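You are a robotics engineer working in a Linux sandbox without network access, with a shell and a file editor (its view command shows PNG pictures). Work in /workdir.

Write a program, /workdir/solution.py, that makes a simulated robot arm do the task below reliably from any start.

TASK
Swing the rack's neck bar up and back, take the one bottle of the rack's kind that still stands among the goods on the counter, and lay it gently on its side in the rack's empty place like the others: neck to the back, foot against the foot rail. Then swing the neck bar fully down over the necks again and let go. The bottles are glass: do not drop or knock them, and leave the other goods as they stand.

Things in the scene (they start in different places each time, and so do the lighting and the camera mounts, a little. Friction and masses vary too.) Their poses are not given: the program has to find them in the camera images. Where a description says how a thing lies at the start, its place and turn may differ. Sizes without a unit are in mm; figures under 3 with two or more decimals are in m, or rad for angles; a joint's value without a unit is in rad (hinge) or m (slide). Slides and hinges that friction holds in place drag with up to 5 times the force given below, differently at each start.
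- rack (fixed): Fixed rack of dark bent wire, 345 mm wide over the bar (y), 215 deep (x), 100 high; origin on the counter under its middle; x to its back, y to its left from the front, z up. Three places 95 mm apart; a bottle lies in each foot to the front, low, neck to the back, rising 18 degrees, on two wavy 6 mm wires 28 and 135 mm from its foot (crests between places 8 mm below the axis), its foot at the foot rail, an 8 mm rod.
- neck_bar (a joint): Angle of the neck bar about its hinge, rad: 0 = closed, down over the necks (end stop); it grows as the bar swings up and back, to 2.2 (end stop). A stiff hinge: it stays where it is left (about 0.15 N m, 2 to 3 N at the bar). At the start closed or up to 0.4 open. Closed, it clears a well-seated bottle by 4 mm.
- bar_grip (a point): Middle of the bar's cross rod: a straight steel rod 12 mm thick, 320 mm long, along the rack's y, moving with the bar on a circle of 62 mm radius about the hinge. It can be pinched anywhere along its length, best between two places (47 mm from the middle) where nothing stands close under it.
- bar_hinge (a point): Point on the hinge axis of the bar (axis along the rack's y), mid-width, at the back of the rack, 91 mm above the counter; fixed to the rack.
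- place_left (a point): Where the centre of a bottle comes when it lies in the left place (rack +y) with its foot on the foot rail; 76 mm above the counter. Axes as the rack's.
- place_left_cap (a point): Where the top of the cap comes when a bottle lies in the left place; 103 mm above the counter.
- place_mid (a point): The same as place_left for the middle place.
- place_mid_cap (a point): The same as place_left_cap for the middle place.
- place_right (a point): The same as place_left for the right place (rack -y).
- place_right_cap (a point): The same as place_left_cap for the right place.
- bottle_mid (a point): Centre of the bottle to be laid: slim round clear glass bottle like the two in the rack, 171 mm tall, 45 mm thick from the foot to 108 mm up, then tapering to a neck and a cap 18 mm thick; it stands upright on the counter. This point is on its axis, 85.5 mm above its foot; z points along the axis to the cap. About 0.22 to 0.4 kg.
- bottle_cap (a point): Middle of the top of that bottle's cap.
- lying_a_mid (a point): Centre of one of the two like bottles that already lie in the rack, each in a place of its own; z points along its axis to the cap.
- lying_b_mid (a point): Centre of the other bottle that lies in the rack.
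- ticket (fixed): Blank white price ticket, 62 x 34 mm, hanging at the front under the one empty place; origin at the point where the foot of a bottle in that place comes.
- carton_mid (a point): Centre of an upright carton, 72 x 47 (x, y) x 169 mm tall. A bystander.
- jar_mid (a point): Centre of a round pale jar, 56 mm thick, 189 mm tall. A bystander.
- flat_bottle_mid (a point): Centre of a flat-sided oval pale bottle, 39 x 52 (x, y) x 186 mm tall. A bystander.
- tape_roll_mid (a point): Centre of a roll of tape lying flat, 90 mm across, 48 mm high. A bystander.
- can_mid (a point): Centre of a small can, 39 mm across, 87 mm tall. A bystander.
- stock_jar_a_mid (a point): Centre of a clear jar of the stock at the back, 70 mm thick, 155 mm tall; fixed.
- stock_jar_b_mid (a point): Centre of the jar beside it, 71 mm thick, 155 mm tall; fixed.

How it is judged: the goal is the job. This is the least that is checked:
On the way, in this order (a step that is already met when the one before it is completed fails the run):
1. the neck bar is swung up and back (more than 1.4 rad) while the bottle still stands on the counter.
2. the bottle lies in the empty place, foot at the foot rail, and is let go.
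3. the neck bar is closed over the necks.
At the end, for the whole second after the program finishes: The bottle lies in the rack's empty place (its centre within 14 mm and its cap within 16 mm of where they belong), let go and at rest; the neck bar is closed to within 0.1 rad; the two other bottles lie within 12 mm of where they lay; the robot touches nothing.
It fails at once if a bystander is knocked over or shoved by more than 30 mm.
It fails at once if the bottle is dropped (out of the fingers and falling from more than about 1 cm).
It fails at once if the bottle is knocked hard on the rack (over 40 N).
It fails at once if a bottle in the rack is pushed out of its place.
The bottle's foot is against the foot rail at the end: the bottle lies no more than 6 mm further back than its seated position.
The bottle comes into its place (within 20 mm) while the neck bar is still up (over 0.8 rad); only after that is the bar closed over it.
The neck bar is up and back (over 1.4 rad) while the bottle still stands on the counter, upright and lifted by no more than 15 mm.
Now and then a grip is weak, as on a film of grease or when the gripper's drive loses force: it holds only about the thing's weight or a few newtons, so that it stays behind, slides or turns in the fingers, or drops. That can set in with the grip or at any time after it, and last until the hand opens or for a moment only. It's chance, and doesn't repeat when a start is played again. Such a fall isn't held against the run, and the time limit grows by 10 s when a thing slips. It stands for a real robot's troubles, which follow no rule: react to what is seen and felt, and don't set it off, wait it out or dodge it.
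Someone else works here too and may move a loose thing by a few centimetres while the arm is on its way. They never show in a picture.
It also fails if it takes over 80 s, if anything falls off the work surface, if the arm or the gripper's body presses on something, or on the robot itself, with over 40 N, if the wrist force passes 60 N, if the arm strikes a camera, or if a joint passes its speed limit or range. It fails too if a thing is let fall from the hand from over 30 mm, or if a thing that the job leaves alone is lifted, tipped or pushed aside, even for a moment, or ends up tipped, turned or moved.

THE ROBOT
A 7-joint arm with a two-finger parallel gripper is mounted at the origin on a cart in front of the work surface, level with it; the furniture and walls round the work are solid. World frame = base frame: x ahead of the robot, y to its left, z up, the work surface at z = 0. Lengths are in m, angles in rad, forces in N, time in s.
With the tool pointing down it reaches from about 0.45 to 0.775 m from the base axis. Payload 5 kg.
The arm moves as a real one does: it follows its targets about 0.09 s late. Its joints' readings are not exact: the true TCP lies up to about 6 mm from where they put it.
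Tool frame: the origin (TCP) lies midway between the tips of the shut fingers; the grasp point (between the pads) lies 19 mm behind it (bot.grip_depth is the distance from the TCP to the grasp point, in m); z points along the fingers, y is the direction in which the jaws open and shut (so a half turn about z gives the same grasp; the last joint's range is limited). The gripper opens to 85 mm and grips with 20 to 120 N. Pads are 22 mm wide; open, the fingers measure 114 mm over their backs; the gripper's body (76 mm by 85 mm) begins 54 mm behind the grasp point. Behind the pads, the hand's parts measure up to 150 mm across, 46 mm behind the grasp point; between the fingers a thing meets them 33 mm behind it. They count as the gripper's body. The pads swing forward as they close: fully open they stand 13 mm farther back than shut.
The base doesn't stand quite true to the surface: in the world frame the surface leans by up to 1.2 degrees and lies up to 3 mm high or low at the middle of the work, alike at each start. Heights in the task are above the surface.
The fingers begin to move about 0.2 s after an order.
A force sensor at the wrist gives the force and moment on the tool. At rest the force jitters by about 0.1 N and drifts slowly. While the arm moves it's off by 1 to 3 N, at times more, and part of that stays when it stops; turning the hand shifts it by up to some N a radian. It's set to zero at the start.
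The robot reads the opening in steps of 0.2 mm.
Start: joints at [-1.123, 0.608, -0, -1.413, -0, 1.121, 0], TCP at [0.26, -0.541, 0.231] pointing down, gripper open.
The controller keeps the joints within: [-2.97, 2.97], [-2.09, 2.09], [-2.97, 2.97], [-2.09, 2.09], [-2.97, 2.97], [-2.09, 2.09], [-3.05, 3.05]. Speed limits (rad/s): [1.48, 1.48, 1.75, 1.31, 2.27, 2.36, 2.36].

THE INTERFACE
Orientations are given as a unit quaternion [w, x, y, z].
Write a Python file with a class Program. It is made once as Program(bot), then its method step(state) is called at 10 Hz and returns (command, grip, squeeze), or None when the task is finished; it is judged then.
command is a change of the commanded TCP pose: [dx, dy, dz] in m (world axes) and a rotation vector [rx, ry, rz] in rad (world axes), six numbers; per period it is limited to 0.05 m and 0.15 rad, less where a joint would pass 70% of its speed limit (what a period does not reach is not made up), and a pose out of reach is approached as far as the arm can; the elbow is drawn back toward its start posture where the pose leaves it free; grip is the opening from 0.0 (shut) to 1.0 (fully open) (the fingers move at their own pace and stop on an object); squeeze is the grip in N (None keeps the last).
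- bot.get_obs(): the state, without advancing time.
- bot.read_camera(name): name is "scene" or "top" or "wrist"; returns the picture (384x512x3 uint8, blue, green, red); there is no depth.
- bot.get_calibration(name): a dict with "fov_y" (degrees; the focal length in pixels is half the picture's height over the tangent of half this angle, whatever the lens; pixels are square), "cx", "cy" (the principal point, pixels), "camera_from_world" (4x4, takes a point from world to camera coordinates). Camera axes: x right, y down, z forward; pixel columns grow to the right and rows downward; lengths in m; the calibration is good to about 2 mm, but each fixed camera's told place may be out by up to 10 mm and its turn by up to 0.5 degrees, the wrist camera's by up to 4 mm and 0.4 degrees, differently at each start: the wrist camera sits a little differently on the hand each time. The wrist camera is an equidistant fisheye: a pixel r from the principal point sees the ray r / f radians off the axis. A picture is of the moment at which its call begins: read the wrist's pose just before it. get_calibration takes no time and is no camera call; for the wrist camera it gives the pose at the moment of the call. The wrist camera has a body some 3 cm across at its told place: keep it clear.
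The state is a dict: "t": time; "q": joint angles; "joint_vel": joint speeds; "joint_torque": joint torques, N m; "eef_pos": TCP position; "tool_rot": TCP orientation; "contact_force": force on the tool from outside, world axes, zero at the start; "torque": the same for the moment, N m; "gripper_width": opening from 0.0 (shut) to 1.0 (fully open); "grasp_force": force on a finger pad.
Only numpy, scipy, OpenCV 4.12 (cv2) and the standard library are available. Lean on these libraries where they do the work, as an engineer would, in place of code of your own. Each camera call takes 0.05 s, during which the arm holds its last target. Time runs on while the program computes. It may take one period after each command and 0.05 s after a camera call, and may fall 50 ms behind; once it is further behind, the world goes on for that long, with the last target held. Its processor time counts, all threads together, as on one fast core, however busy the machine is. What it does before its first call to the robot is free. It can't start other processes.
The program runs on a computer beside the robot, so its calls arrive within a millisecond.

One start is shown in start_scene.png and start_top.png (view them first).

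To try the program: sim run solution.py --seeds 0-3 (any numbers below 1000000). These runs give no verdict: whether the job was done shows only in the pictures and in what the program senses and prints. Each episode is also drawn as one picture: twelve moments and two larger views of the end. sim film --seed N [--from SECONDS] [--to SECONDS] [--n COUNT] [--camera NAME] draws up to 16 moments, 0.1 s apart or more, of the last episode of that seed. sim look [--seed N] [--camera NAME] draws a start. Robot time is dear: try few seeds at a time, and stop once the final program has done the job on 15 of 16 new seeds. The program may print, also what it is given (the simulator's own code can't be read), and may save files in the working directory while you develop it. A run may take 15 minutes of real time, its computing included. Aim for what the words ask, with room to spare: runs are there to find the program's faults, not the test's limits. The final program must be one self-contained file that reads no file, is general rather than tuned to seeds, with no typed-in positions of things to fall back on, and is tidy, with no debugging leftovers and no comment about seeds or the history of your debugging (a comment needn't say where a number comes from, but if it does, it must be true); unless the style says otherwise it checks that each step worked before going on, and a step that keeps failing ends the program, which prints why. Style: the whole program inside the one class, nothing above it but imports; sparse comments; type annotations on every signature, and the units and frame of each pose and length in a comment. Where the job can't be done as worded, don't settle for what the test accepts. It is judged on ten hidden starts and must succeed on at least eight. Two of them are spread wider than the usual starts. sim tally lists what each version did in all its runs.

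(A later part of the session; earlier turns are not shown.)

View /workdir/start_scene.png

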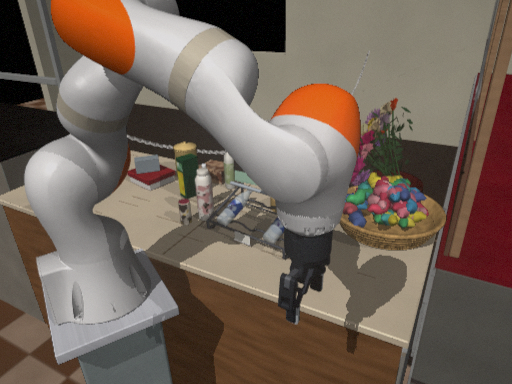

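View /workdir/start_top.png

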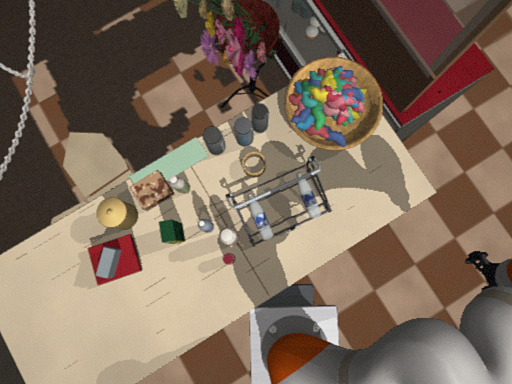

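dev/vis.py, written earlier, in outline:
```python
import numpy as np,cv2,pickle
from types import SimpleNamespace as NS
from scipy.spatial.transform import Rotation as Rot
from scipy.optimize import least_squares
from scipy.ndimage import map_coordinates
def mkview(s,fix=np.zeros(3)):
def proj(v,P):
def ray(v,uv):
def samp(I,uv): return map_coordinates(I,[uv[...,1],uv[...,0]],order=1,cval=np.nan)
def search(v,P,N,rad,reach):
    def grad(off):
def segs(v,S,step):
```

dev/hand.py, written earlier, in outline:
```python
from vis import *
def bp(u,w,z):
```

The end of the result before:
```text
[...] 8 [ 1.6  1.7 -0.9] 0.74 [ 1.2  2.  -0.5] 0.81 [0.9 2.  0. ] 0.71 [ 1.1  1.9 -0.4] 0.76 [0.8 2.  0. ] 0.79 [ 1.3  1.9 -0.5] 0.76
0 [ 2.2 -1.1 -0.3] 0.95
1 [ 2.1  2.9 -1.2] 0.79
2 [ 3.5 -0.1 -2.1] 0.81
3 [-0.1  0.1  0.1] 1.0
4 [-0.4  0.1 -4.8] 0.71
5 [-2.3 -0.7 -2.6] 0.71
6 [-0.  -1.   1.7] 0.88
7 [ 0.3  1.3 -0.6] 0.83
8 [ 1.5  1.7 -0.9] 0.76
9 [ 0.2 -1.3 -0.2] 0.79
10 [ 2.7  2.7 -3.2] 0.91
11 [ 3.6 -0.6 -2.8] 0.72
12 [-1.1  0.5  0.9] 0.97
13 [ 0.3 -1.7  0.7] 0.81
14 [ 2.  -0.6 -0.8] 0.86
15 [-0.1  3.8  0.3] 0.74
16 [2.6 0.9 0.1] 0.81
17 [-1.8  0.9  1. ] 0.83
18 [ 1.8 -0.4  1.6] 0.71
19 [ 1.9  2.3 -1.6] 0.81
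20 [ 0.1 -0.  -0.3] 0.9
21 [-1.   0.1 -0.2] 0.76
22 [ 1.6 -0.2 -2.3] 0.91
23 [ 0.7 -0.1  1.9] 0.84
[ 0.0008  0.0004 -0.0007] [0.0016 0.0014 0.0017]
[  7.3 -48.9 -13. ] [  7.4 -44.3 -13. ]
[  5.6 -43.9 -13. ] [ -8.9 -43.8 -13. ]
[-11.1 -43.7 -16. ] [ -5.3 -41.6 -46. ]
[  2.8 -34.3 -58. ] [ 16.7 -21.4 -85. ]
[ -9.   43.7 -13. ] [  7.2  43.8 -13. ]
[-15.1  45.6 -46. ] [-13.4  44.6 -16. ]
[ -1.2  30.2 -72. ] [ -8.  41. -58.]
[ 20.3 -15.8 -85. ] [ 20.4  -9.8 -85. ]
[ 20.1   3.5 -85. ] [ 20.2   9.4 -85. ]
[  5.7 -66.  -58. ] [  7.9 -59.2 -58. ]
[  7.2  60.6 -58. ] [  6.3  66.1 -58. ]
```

```bash
cd /workdir/dev; cat > rack.py <<'E'
from vis import *
import hand,time
G0=dict(xf=-97.,zf=39.,y=154.,xb=97.,zb=17.,zr=10.,zh=91.,zs=91.,xh=97.,zf2=39.)
def wires(G,bar):
    g=NS(**G);S=[((g.xf,-g.y+8,g.zf),(g.xf,g.y-8,g.zf),4,26),((g.xb,-g.y+8,g.zb),(g.xb,g.y-8,g.zb),3,26)]
    for s in(1,-1):
        a=np.array([g.xf,s*g.y,g.zf2]);b=np.array([g.xb,s*g.y,g.zs])
        S+=[(a+(b-a)*.08,a+(b-a)*.92,4,16),((g.xf+25,s*g.y,g.zr),(g.xb-25,s*g.y,g.zr),4,12),((g.xb,s*g.y,25),(g.xb,s*g.y,78),4,5)]
    x,z=g.xh-62*np.cos(bar),g.zh+62*np.sin(bar)
    S+=[((x,-152,z),(x,152,z),6,26)]
    P,T,r=segs(None,S,0);return P/1e3,T,r/1e3
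def place(x,P): return Rot.from_euler('ZYX',x[3:6]).apply(P)+x[:3]
def fit(v,x,G,reaches,sig):
    x0=x.copy()
    for reach in reaches:
        P,T,r=wires(G,x[6]);P=place(x,P);T=Rot.from_euler('ZYX',x[3:6]).apply(T);N=np.cross(T,P-v.eye);N/=np.linalg.norm(N,axis=1)[:,None]
        tg,n,st=search(v,P,N,r,reach);ok=st>.035
        f=lambda x:np.r_[((proj(v,place(x,wires(G,x[6])[0]))-tg)*n).sum(1)[ok]/max(reach/6,.5),(x-x0)/sig]
        R=least_squares(f,x,loss='cauchy',x_scale=sig);x=R.x
    return x,(abs(R.fun[:-7])<1.5).sum(),tg,n,ok,P
def coarse(v):
    I=cv2.morphologyEx(v.F,cv2.MORPH_BLACKHAT,np.ones((7,7)));I=cv2.GaussianBlur(np.minimum(I,.12),(0,0),1.2)
    P=wires(G0,.6)[0];c=np.array([.58,-.05,0]);uc=proj(v,c);best=(-1,)
    for yaw in np.radians(np.arange(-80,81,2.5)):
        uv=proj(v,place(np.r_[c,yaw,0,0],P))-uc+70;Tm=np.zeros((141,141),np.float32)
        np.add.at(Tm,(np.rint(uv[:,1]).astype(int),np.rint(uv[:,0]).astype(int)),1)
        Tm=cv2.GaussianBlur(Tm,(0,0),1)-cv2.GaussianBlur(Tm,(0,0),4)
        _,m,_,l=cv2.minMaxLoc(cv2.matchTemplate(I,Tm,cv2.TM_CCORR))
        if m>best[0]:best=(m,yaw,np.array(l)+70)
    d=ray(v,best[2]);p=v.eye-d*v.eye[2]/d[2];return np.r_[p,best[1],0,0,.6],best[0]
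if __name__=='__main__':
    ims=[];D=[]
    for k in range(24):
        v=mkview(pickle.load(open(f'data/s{k}.pkl','rb'))[0]);t=time.time();x,m=coarse(v);t=time.time()-t
        x2,n,tg,_,ok,P=fit(v,x,G0,(4,2),np.array([.02,.02,1e-4,.1,1e-4,1e-4,.2]));print(k,x[[0,1,3]],round(m,2),x2[[0,1,3,6]],n,round(t,2))
        ims.append(draw(v,P)[200:560,380:780])
        if 1<=k<=8:
            sh=pickle.load(open(f'data/v{k}.pkl','rb'))[1];fix=hand.fit(sh[2],hand.S)[0]-[.0008,.0004,-.0007]
            for s in sh[2:5]:
                w=mkview(s,fix);x3,n,tg,nn,ok,P=fit(w,x2,G0,(20,10,5,3,2),np.array([.02,.02,.01,.05,.02,.02,.2]));print('     ',x3,n)
                D.append((k,w,x3,tg,nn,ok,draw(w,P,tg,2,ok)))
    cv2.imwrite('/tmp/a.png',np.vstack([np.hstack([d[-1] for d in D[i:i+2]]) for i in(0,9)]))
    pickle.dump(D,open('data/D.pkl','wb'))
E
python3 rack.py
```

View /tmp/a.png

```text
0 [ 0.4759 -0.0209 -0.3927] 3.22 [ 0.481  -0.0229 -0.4175  0.6137] 107 0.09
1 [ 0.5842 -0.0429 -0.0873] 3.37 [ 0.5862 -0.0436 -0.0956  0.5136] 129 0.09
      [ 0.5911 -0.06    0.0031 -0.0966 -0.0222  0.0231  0.5729] 97
      [ 0.5926 -0.0603  0.0016 -0.0964 -0.0078 -0.0031  0.5003] 79
      [ 0.5915 -0.0603  0.0007 -0.0989 -0.0163  0.0027  0.4873] 75
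2 [ 0.5252 -0.0305 -0.1309] 3.42 [ 0.5267 -0.0309 -0.1434  0.6898] 118 0.08
      [ 0.5186 -0.0365  0.007  -0.15   -0.0826 -0.0077  1.0325] 98
      [ 0.5176 -0.0367 -0.001  -0.1505 -0.0173 -0.0054  0.6991] 70
      [ 0.5159 -0.034  -0.0067 -0.1541  0.0098  0.0445  0.5466] 79
3 [ 0.5805 -0.133   0.    ] 2.96 [ 0.58   -0.132   0.0197  0.6944] 122 0.09
      [ 0.5772 -0.1231  0.0057  0.0158 -0.0983 -0.0134  0.9769] 80
      [ 0.5762 -0.1273  0.0037  0.013  -0.0595 -0.0405  0.8378] 71
      [ 0.5748 -0.1213 -0.0014  0.0145 -0.0227  0.0432  0.712 ] 69
4 [0.5312 0.0752 0.3054] 2.9 [0.5283 0.0679 0.3066 0.7938] 119 0.09
      [ 0.5359  0.0653  0.0028  0.3074 -0.0741  0.0264  1.0138] 92
      [0.537  0.0613 0.0001 0.3055 0.0109 0.0103 0.7548] 72
      [ 0.5372  0.063   0.006   0.3152 -0.0808 -0.0184  1.0937] 100
5 [ 0.521  -0.0739  0.0873] 3.0 [ 0.5246 -0.0761  0.0856  0.599 ] 124 0.09
      [ 0.5269 -0.0781  0.0061  0.0841 -0.0857 -0.006   0.9741] 103
      [ 0.5266 -0.0788  0.0044  0.0871 -0.1003 -0.0182  0.9418] 96
      [ 0.5238 -0.0772 -0.0004  0.0806 -0.0438  0.0165  0.7778] 70
6 [ 0.5176 -0.0243  0.3491] 2.51 [ 0.5205 -0.0241  0.3486  0.4837] 118 0.09
      [ 0.518  -0.0208  0.0049  0.3371 -0.0749  0.012   0.8677] 86
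      [ 0.5188 -0.0235  0.005   0.3435 -0.1056 -0.0131  0.9286] 76
      [ 0.5187 -0.0227  0.007   0.3458 -0.0683 -0.0184  0.9796] 93
7 [ 0.5364 -0.0334 -0.1309] 3.45 [ 0.5363 -0.034  -0.1422  0.6512] 119 0.09
      [ 0.5307 -0.037   0.0064 -0.1511 -0.0836 -0.0036  1.0168] 96
      [ 0.5305 -0.0434  0.0004 -0.1476 -0.0658 -0.0099  0.8444] 63
      [ 0.5302 -0.0372 -0.005  -0.15   -0.0134  0.0325  0.634 ] 70
8 [ 0.5518 -0.0705  0.1309] 3.26 [ 0.5531 -0.0689  0.1314  0.6629] 127 0.09
      [ 0.5528 -0.0661  0.0066  0.1258 -0.0879 -0.0052  0.9817] 99
      [ 0.553  -0.066   0.0056  0.1264 -0.0724 -0.0522  0.8818] 76
      [ 0.5514 -0.0647  0.0029  0.1271 -0.0533  0.0092  0.8552] 86
9 [ 0.5593 -0.029   0.2618] 3.19 [ 0.5582 -0.0323  0.2612  0.6987] 133 0.09
10 [ 0.5581 -0.0773 -0.3927] 3.27 [ 0.5613 -0.077  -0.3791  0.4968] 122 0.1
11 [ 0.504  -0.0914 -0.48  ] 3.29 [ 0.5039 -0.0911 -0.4636  0.7286] 122 0.09
12 [ 0.5383 -0.0279  0.0873] 2.84 [ 0.5374 -0.0298  0.109   0.7792] 126 0.09
13 [0.5451 0.0271 0.2182] 2.94 [0.546  0.0226 0.227  0.7139] 119 0.1
14 [0.5563 0.0778 0.6981] 2.2 [0.5564 0.0726 0.7181 0.8182] 129 0.09
15 [ 0.4825 -0.085   0.2182] 1.72 [ 0.4852 -0.0854  0.2333  0.3838] 106 0.09
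16 [ 0.5011 -0.031  -0.0436] 2.63 [ 0.5032 -0.03   -0.0283  0.5207] 116 0.09
17 [0.5107 0.0043 0.1309] 3.14 [0.5123 0.0021 0.1357 0.6814] 122 0.11
18 [ 0.5276 -0.0364 -0.0873] 3.81 [ 0.5284 -0.0377 -0.0919  0.6513] 117 0.11
19 [ 0.5606 -0.0848 -0.2182] 3.06 [ 0.5629 -0.0834 -0.2384  0.5929] 113 0.1
20 [ 0.6028 -0.1327 -0.0436] 2.26 [ 0.6048 -0.1317 -0.0616  0.4321] 101 0.1
21 [ 0.5698 -0.078   0.0436] 2.9 [ 0.5706 -0.0785  0.0527  0.5074] 124 0.09
22 [ 0.5241 -0.0799  0.0436] 3.0 [ 0.5269 -0.0802  0.0442  0.5561] 119 0.09
23 [ 0.4782 -0.0157  0.2182] 3.29 [ 0.4807 -0.0181  0.2201  0.6762] 128 0.09
```

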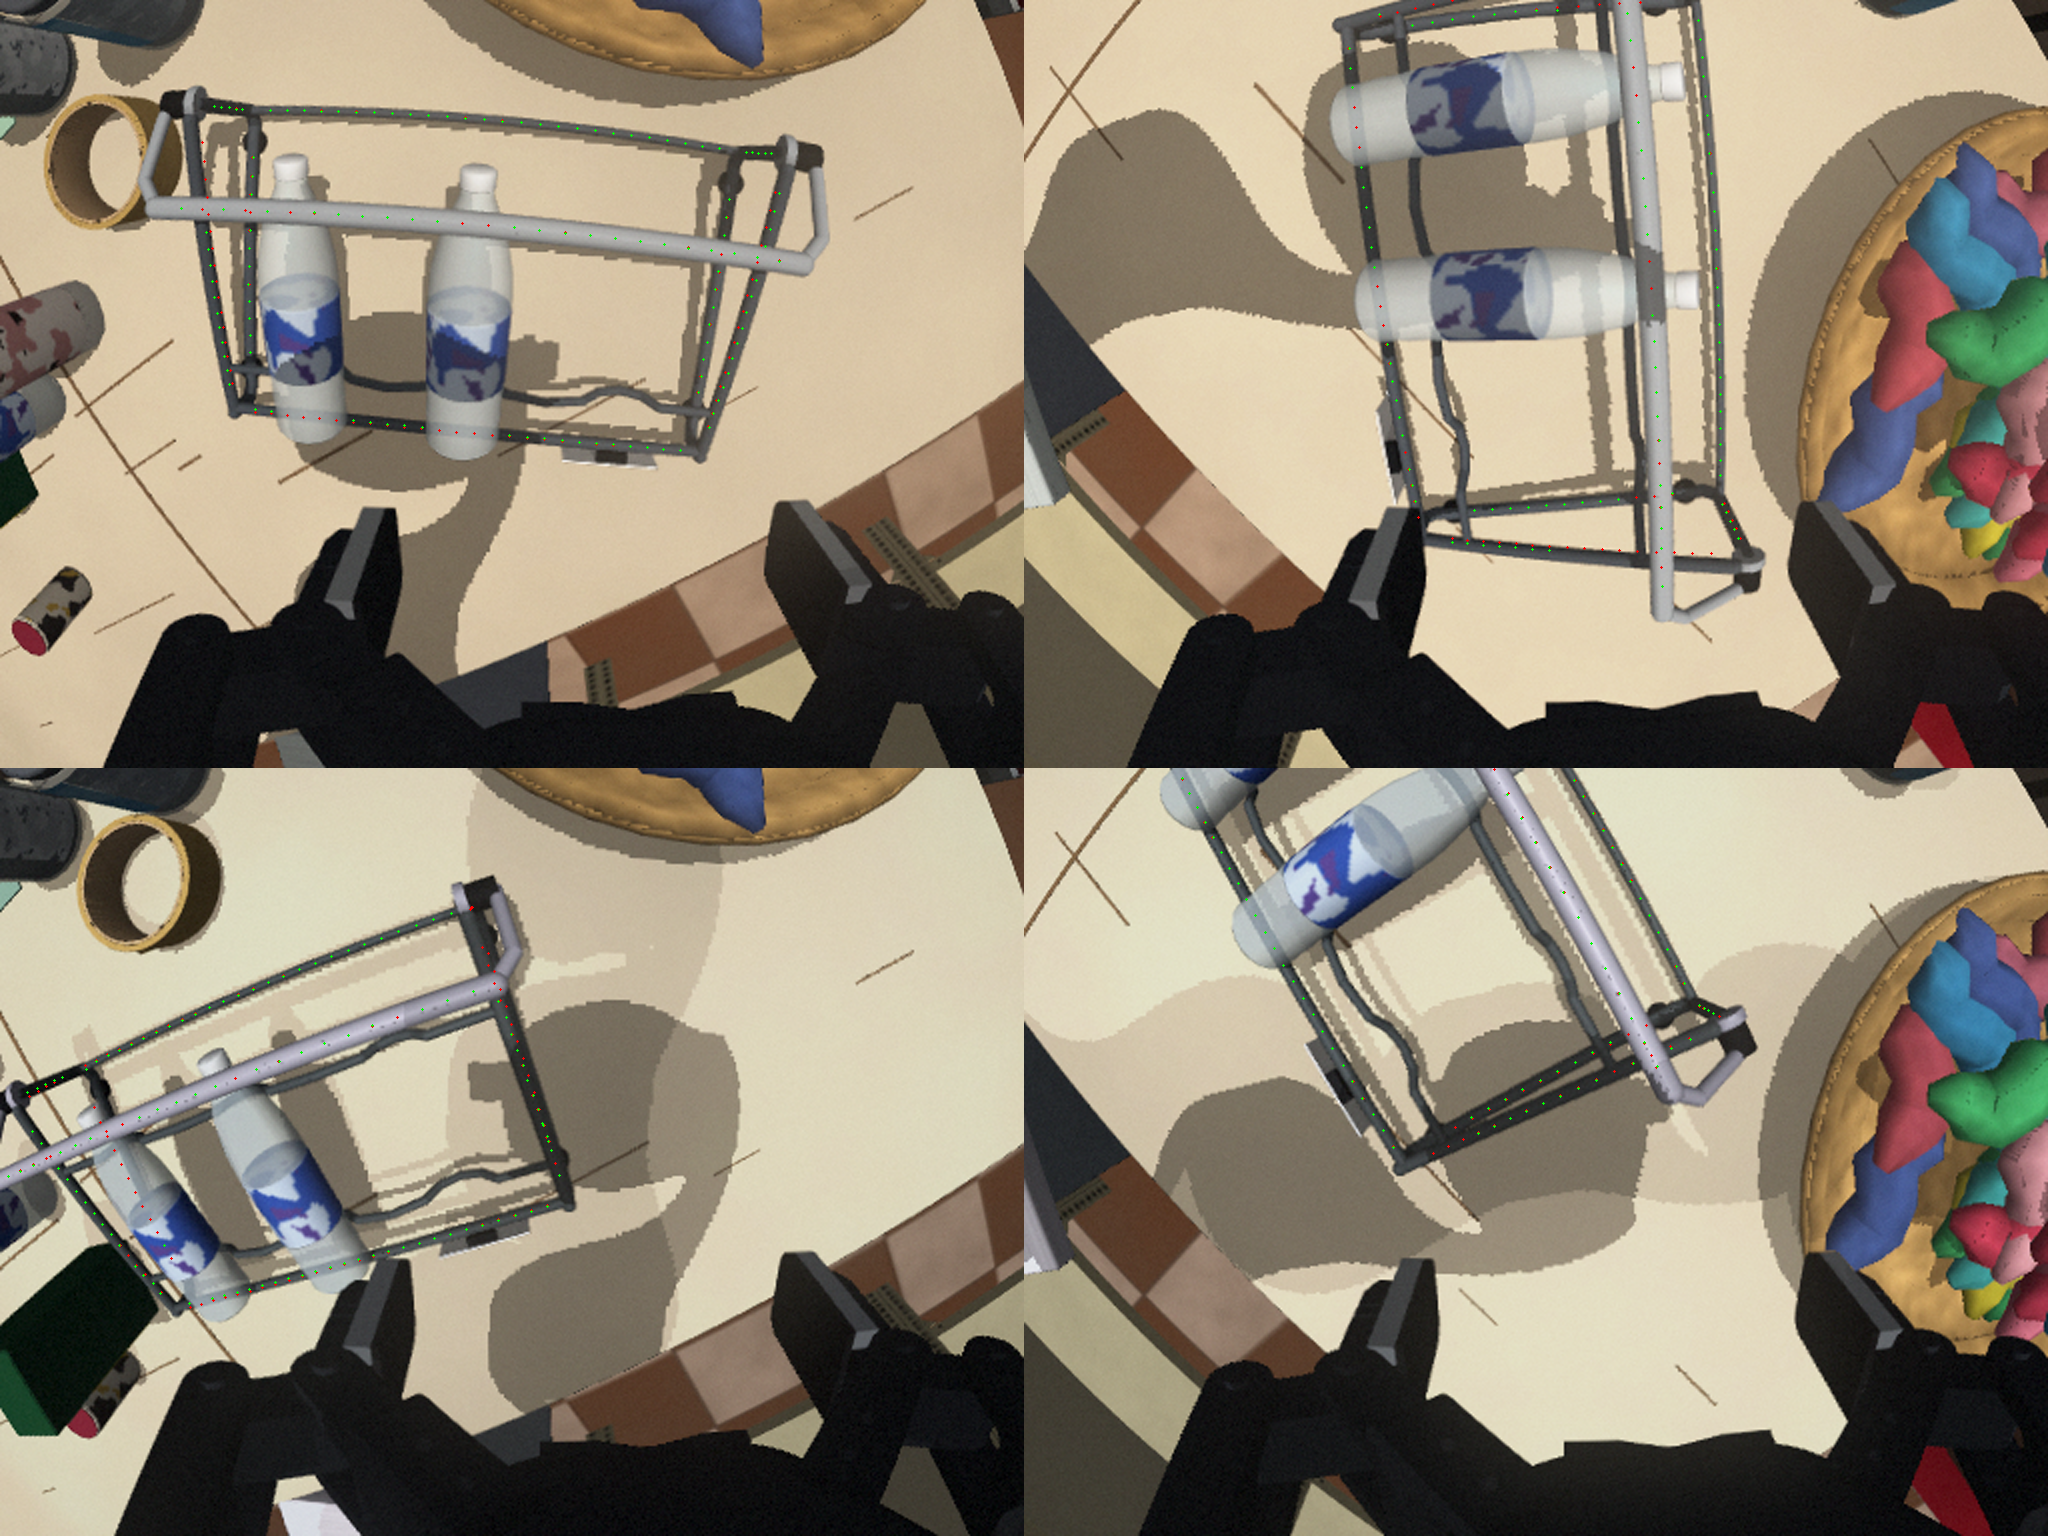

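```bash
cd /workdir/dev; cat > ba.py <<'E'
from vis import *
import rack,hand
from rack import wires,place
keys=list(rack.G0);g=np.array([rack.G0[k] for k in keys])
X=[];V=[]
for k in range(1,9):
    sh=pickle.load(open(f'data/v{k}.pkl','rb'))[1];v=mkview(sh[0]);x,_=rack.coarse(v)
    x=rack.fit(v,x,rack.G0,(4,2),np.array([.02,.02,1e-4,.1,1e-4,1e-4,.2]))[0]
    fix=hand.fit(sh[2],hand.S)[0]-[.0008,.0004,-.0007]
    W=[mkview(s,fix) for s in sh[2:7]]
    x=rack.fit(W[0],x,rack.G0,(20,10,5),np.array([.02,.02,1e-4,.1,1e-4,1e-4,.2]))[0]
    X.append(np.r_[x,np.zeros(6)]);V.append(W)
X=np.array(X)
def cam(v,c):
    w=NS(**vars(v));w.eye=v.eye+v.Rt@c[:3];w.R=v.R@Rot.from_rotvec(c[3:]).as_matrix();return w
for reach in(8,6,4,3,2,2):
    G=dict(zip(keys,g));M=[]
    for x,W in zip(X,V):
        P,T,r=wires(G,x[6]);P=place(x,P);T=Rot.from_euler('ZYX',x[3:6]).apply(T);m=[]
        for v in W:
            v=cam(v,x[7:]);N=np.cross(T,P-v.eye);N/=np.linalg.norm(N,axis=1)[:,None]
            tg,n,st=search(v,P,N,r,reach);m.append((tg,n,st>.04))
        M.append(m)
    def f(p):
        G=dict(zip(keys,p[:len(keys)]));out=[(p[0]+p[3])*10,(p[:len(keys)]-[rack.G0[k] for k in keys])/20];out[0]=np.array([out[0],(G['zh']-91)*10])
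        for x,W,m in zip(p[len(keys):].reshape(-1,13),V,M):
            P=place(x,wires(G,x[6])[0])
            for v,(tg,n,ok) in zip(W,m):out.append(((proj(cam(v,x[7:]),P)-tg)*n).sum(1)[ok]/max(reach/5,.5))
            out.append(x[7:]/[.005,.005,.005,.005,.005,.005])
        return np.concatenate(out)
    R=least_squares(f,np.r_[g,X.ravel()],loss='soft_l1',x_scale='jac',max_nfev=12)
    g=R.x[:len(keys)];X=R.x[len(keys):].reshape(-1,13);print(dict(zip(keys,g.round(1).tolist())),np.median(abs(R.fun)))
print(X);print(X.mean(0))
G=dict(zip(keys,g))
cv2.imwrite('/tmp/a.png',np.vstack([np.hstack([draw(cam(v,X[i,7:]),place(X[i],wires(G,X[i,6])[0])) for v in V[i][1:3]]) for i in(0,3)]))
pickle.dump((G,X),open('data/ba.pkl','wb'))
E
time python3 ba.py
```

View /tmp/a.png

```text
{'xf': -96.8, 'zf': 35.9, 'y': 154.9, 'xb': 96.7, 'zb': 21.0, 'zr': 5.4, 'zh': 91.0, 'zs': 100.2, 'xh': 96.1, 'zf2': 37.7} 0.11655299629708844
{'xf': -96.4, 'zf': 36.0, 'y': 155.0, 'xb': 96.4, 'zb': 19.3, 'zr': 4.1, 'zh': 91.0, 'zs': 99.7, 'xh': 96.4, 'zf2': 36.5} 0.12011318713702701
{'xf': -96.2, 'zf': 36.4, 'y': 154.9, 'xb': 96.2, 'zb': 18.9, 'zr': 3.8, 'zh': 91.0, 'zs': 99.3, 'xh': 96.2, 'zf2': 36.5} 0.12785522123291387
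{'xf': -96.2, 'zf': 35.9, 'y': 154.9, 'xb': 96.2, 'zb': 18.4, 'zr': 3.4, 'zh': 91.0, 'zs': 99.0, 'xh': 96.5, 'zf2': 36.2} 0.07045520797076284
{'xf': -96.2, 'zf': 35.9, 'y': 154.9, 'xb': 96.2, 'zb': 18.3, 'zr': 3.3, 'zh': 91.0, 'zs': 98.9, 'xh': 96.6, 'zf2': 36.1} 0.05027878512003656
{'xf': -96.2, 'zf': 35.9, 'y': 154.9, 'xb': 96.2, 'zb': 18.3, 'zr': 3.3, 'zh': 91.0, 'zs': 98.9, 'xh': 96.6, 'zf2': 36.0} 0.0301075067314781
[[ 0.5931 -0.0592  0.0055 -0.0942 -0.0081 -0.0035  0.5047  0.0006  0.0004  0.      0.0022  0.0012 -0.0022]
 [ 0.5172 -0.0359  0.004  -0.1435 -0.0096 -0.0024  0.6912 -0.0006 -0.0002  0.      0.0035 -0.0004 -0.0069]
 [ 0.5782 -0.1245  0.0053  0.0181 -0.0064 -0.0055  0.6826  0.0019  0.0002  0.      0.0003  0.0031 -0.0033]
 [ 0.5367  0.0632  0.0036  0.3121 -0.0079 -0.0072  0.8071 -0.0008  0.     -0.      0.0044  0.0019 -0.0005]
 [ 0.5261 -0.0788  0.004   0.0907 -0.0062 -0.0042  0.6177  0.0009  0.0007 -0.     -0.0001 -0.0001 -0.0076]
 [ 0.5192 -0.0228  0.0038  0.3435 -0.0072 -0.0063  0.5262  0.0002  0.0011  0.      0.0045  0.0005 -0.0019]
 [ 0.5315 -0.0371  0.0033 -0.1499 -0.0112 -0.0012  0.6739 -0.0009  0.0009  0.      0.0082 -0.0014 -0.0002]
 [ 0.5526 -0.0654  0.0047  0.1333 -0.0082 -0.0046  0.6691 -0.0001  0.0002  0.      0.0035 -0.0016 -0.0079]]
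[ 0.5443 -0.0451  0.0043  0.0638 -0.0081 -0.0044  0.6466  0.0001  0.0004  0.      0.0033  0.0004 -0.0038]

real	0m11.666s
user	0m22.492s
sys	0m0.131s
```

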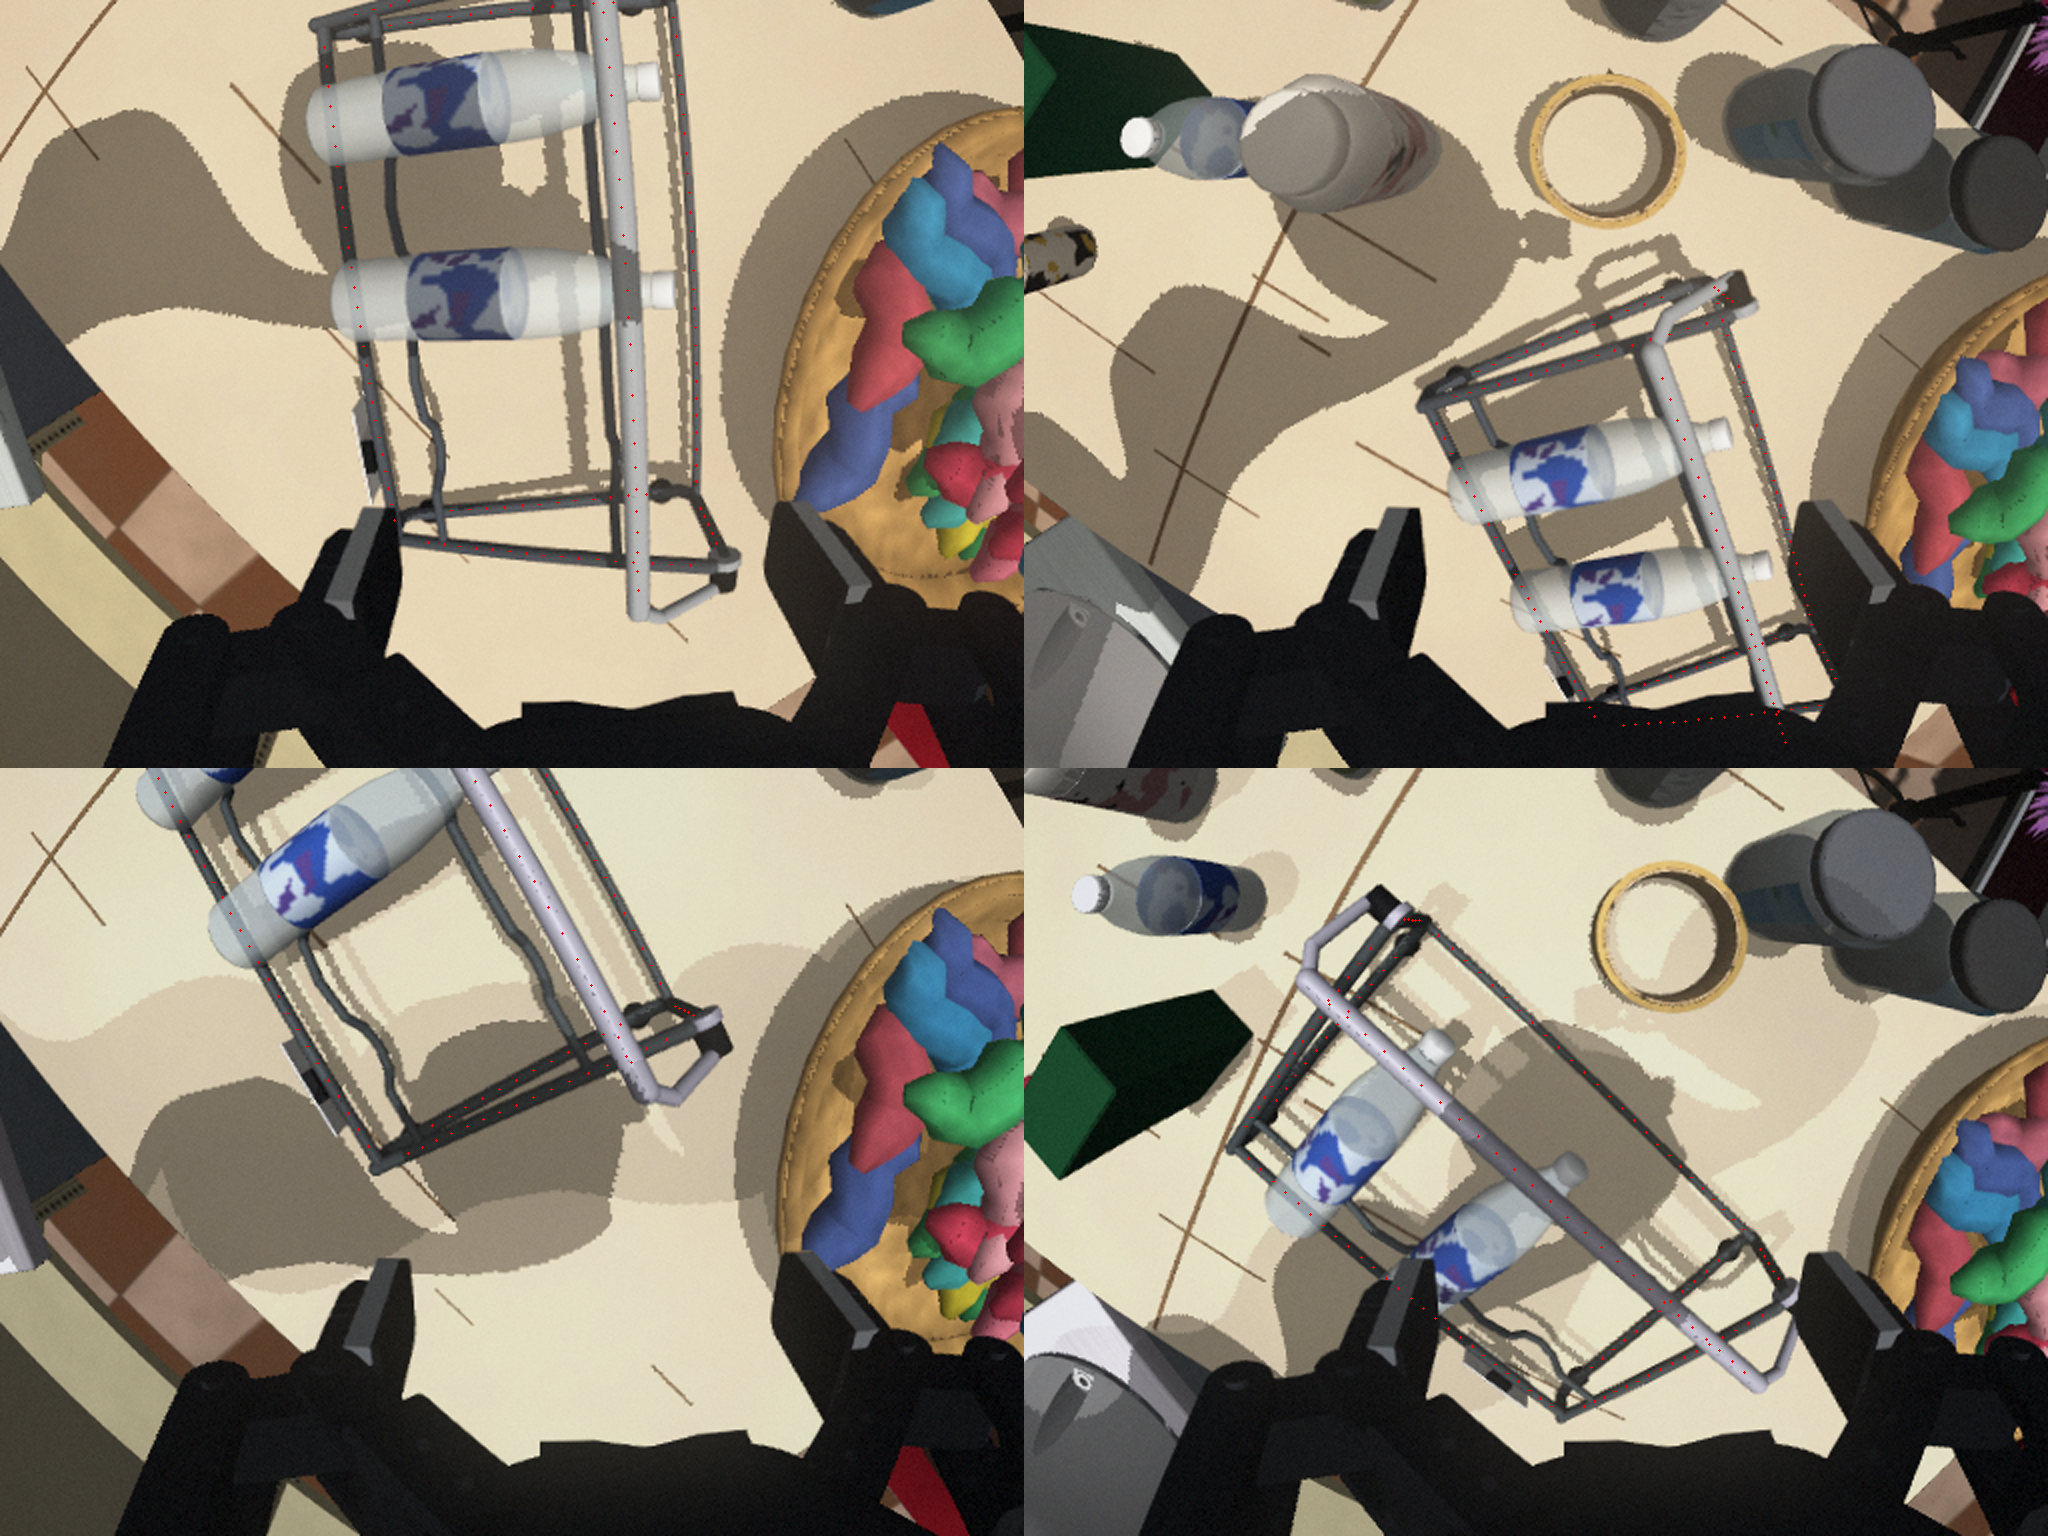

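```bash
cd /workdir/dev; cat > ba2.py <<'E'
from vis import *
import rack,hand
from rack import wires,place
G,X=pickle.load(open('data/ba.pkl','rb'))
def cam(v,c):
    w=NS(**vars(v));w.eye=v.eye+v.Rt@c[:3];w.R=v.R@Rot.from_rotvec(c[3:]).as_matrix();return w
H=np.array([0,4,108,118,128,138,148,157,161,171])/1e3;R0=np.array([21,22.5,22.5,22,20.5,18,14,10,9,9])/1e3
def outline(v,foot,ax,Rr):
    e=v.eye-foot;hc=e@ax;u=e-hc*ax;rho=np.linalg.norm(u);u/=rho;w=np.cross(ax,u)
    h=np.r_[np.arange(6,104,7),np.arange(105,170,3)]/1e3;r=np.interp(h,H,Rr);sl=(np.interp(h+.002,H,Rr)-np.interp(h-.002,H,Rr))/.004
    c=np.clip((r+sl*(hc-h))/rho,-1,1);ph=np.r_[np.arccos(c),-np.arccos(c)];h,r,sl=np.tile([h,r,sl],2)
    rad=np.outer(np.cos(ph),u)+np.outer(np.sin(ph),w);P=[foot+np.outer(h,ax)+rad*r[:,None]];N=[rad-np.outer(sl,ax)]
    ph=np.arange(24)*np.pi/12;rad=np.outer(np.cos(ph),u)+np.outer(np.sin(ph),w)
    for hh,rr,s in((0,Rr[0],-1),(.171,Rr[-1],1)):
        p=foot+hh*ax+rad*rr;n=np.cross(np.cross(ax,rad),p-v.eye);n*=np.sign((n*(rad+s*ax)).sum(1))[:,None];P.append(p);N.append(n)
    P=np.vstack(P);N=np.vstack(N);N/=np.linalg.norm(N,axis=1)[:,None]
    d=P+N*.0006-v.eye;d/=np.linalg.norm(d,axis=1)[:,None]
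    t=((P-v.eye)*d).sum(1)[:,None]+np.arange(-.17,.17,.002);Q=v.eye-foot+d[:,None]*t[...,None];hq=Q@ax
    ins=(np.linalg.norm(Q-hq[...,None]*ax,axis=2)<np.interp(hq,H,Rr,left=0,right=0)).any(1)
    return P,N,~ins
if __name__=='__main__':
  occ={1:(1,0),2:(1,-1),3:(1,-1),4:(1,0),5:(0,-1),6:(1,-1),7:(1,-1),8:(1,-1)}
  V=[];B=[]
  for k in range(1,9):
    sh=pickle.load(open(f'data/v{k}.pkl','rb'))[1];fix=hand.fit(sh[2],hand.S)[0]-[.0008,.0004,-.0007]
    for j in occ[k]: V.append((X[k-1],[cam(mkview(s,fix),X[k-1,7:]) for s in sh[2:5]]));B.append([-.0966,j*.095,.0496,0,.314])
  B=np.array(B);Rr=R0.copy()
  def pose(x,b):
    f=place(x,b[:3]);return f,place(x,b[:3]+[np.cos(b[4])*np.cos(b[3]),np.sin(b[3]),np.sin(b[4])])-f
  for reach in(6,4,3,2):
    M=[]
    for (x,W),b in zip(V,B):
        m=[]
        for v in W:
            P,N,ok=outline(v,*pose(x,b),Rr);tg,n,st=search(v,P,N,np.zeros(len(P)),reach)
            f,a=pose(x,b);h=(P-f)@a;rad=P-f-np.outer(h,a);rad/=np.linalg.norm(rad,axis=1)[:,None]
            m.append((tg,n,ok&(st>.04),h,rad))
        M.append(m)
    def f(p):
        Rr=p[:len(H)];out=[(Rr-R0)/.005]
        for (x,W),b,m in zip(V,p[len(H):].reshape(-1,5),M):
            f,a=pose(x,b)
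            for v,(tg,n,ok,h,rad) in zip(W,m):out.append(((proj(v,f+np.outer(h,a)+rad*np.interp(h,H,Rr)[:,None])-tg)*n).sum(1)[ok]/.5)
        return np.concatenate(out)
    R=least_squares(f,np.r_[Rr,B.ravel()],loss='soft_l1',x_scale='jac',max_nfev=10);Rr=R.x[:len(H)];B=R.x[len(H):].reshape(-1,5);print(Rr*1e3,np.median(abs(R.fun)))
  print(B,B.mean(0))
  ims=[]
  for i in(0,7):
    for v in V[i][1][:2]:
        P,N,ok=outline(v,*pose(V[i][0],B[i]),Rr);u=proj(v,P).mean(0).astype(int);z=draw(v,P[ok],k=4);z=cv2.copyMakeBorder(z,400,400,400,400,0);ims.append(z[u[1]*4:u[1]*4+800,u[0]*4:u[0]*4+800])
  cv2.imwrite('/tmp/a.png',np.vstack([np.hstack(ims[:2]),np.hstack(ims[2:])]))
E
time python3 ba2.py
```

View /tmp/a.png

```text
[19.6053 21.836  22.2591 21.0048 18.7577 17.8764 13.2255  8.7605  8.5988  8.9726] 0.6549745271853659
[19.4792 21.8479 22.2138 20.865  18.6311 17.8587 12.9972  8.7799  8.6868  8.9062] 0.5489999679679536
[19.5086 21.891  22.1966 20.853  18.6017 17.8239 12.8922  8.754   8.6779  8.8835] 0.5081440459969242
[19.4656 21.891  22.2049 20.8294 18.5883 17.6651 12.8425  8.7242  8.69    8.8473] 0.48892406013812006
[[-0.0963  0.0953  0.0476 -0.0031  0.3066]
 [-0.0963  0.0005  0.0482 -0.0017  0.306 ]
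 [-0.0962  0.0958  0.0477 -0.0051  0.3091]
 [-0.0964 -0.0945  0.0477 -0.0013  0.3073]
 [-0.0963  0.0955  0.0481 -0.0029  0.3033]
 [-0.0963 -0.095   0.0474 -0.0063  0.2969]
 [-0.0959  0.0959  0.0482 -0.008   0.3055]
 [-0.096   0.0006  0.0484 -0.0036  0.3071]
 [-0.0961  0.0002  0.0478  0.0022  0.3141]
 [-0.097  -0.0952  0.0463 -0.0013  0.3026]
 [-0.0965  0.0957  0.0475 -0.0057  0.3036]
 [-0.0963 -0.0948  0.0481 -0.0007  0.302 ]
 [-0.0963  0.0956  0.0474 -0.0046  0.3071]
 [-0.0959 -0.0942  0.0489 -0.0003  0.3096]
 [-0.0963  0.0953  0.0477 -0.0016  0.306 ]
 [-0.0962 -0.0944  0.0485 -0.0011  0.3075]] [-0.0963  0.0064  0.0478 -0.0028  0.3059]

real	0m5.394s
user	0m12.244s
sys	0m0.210s
```

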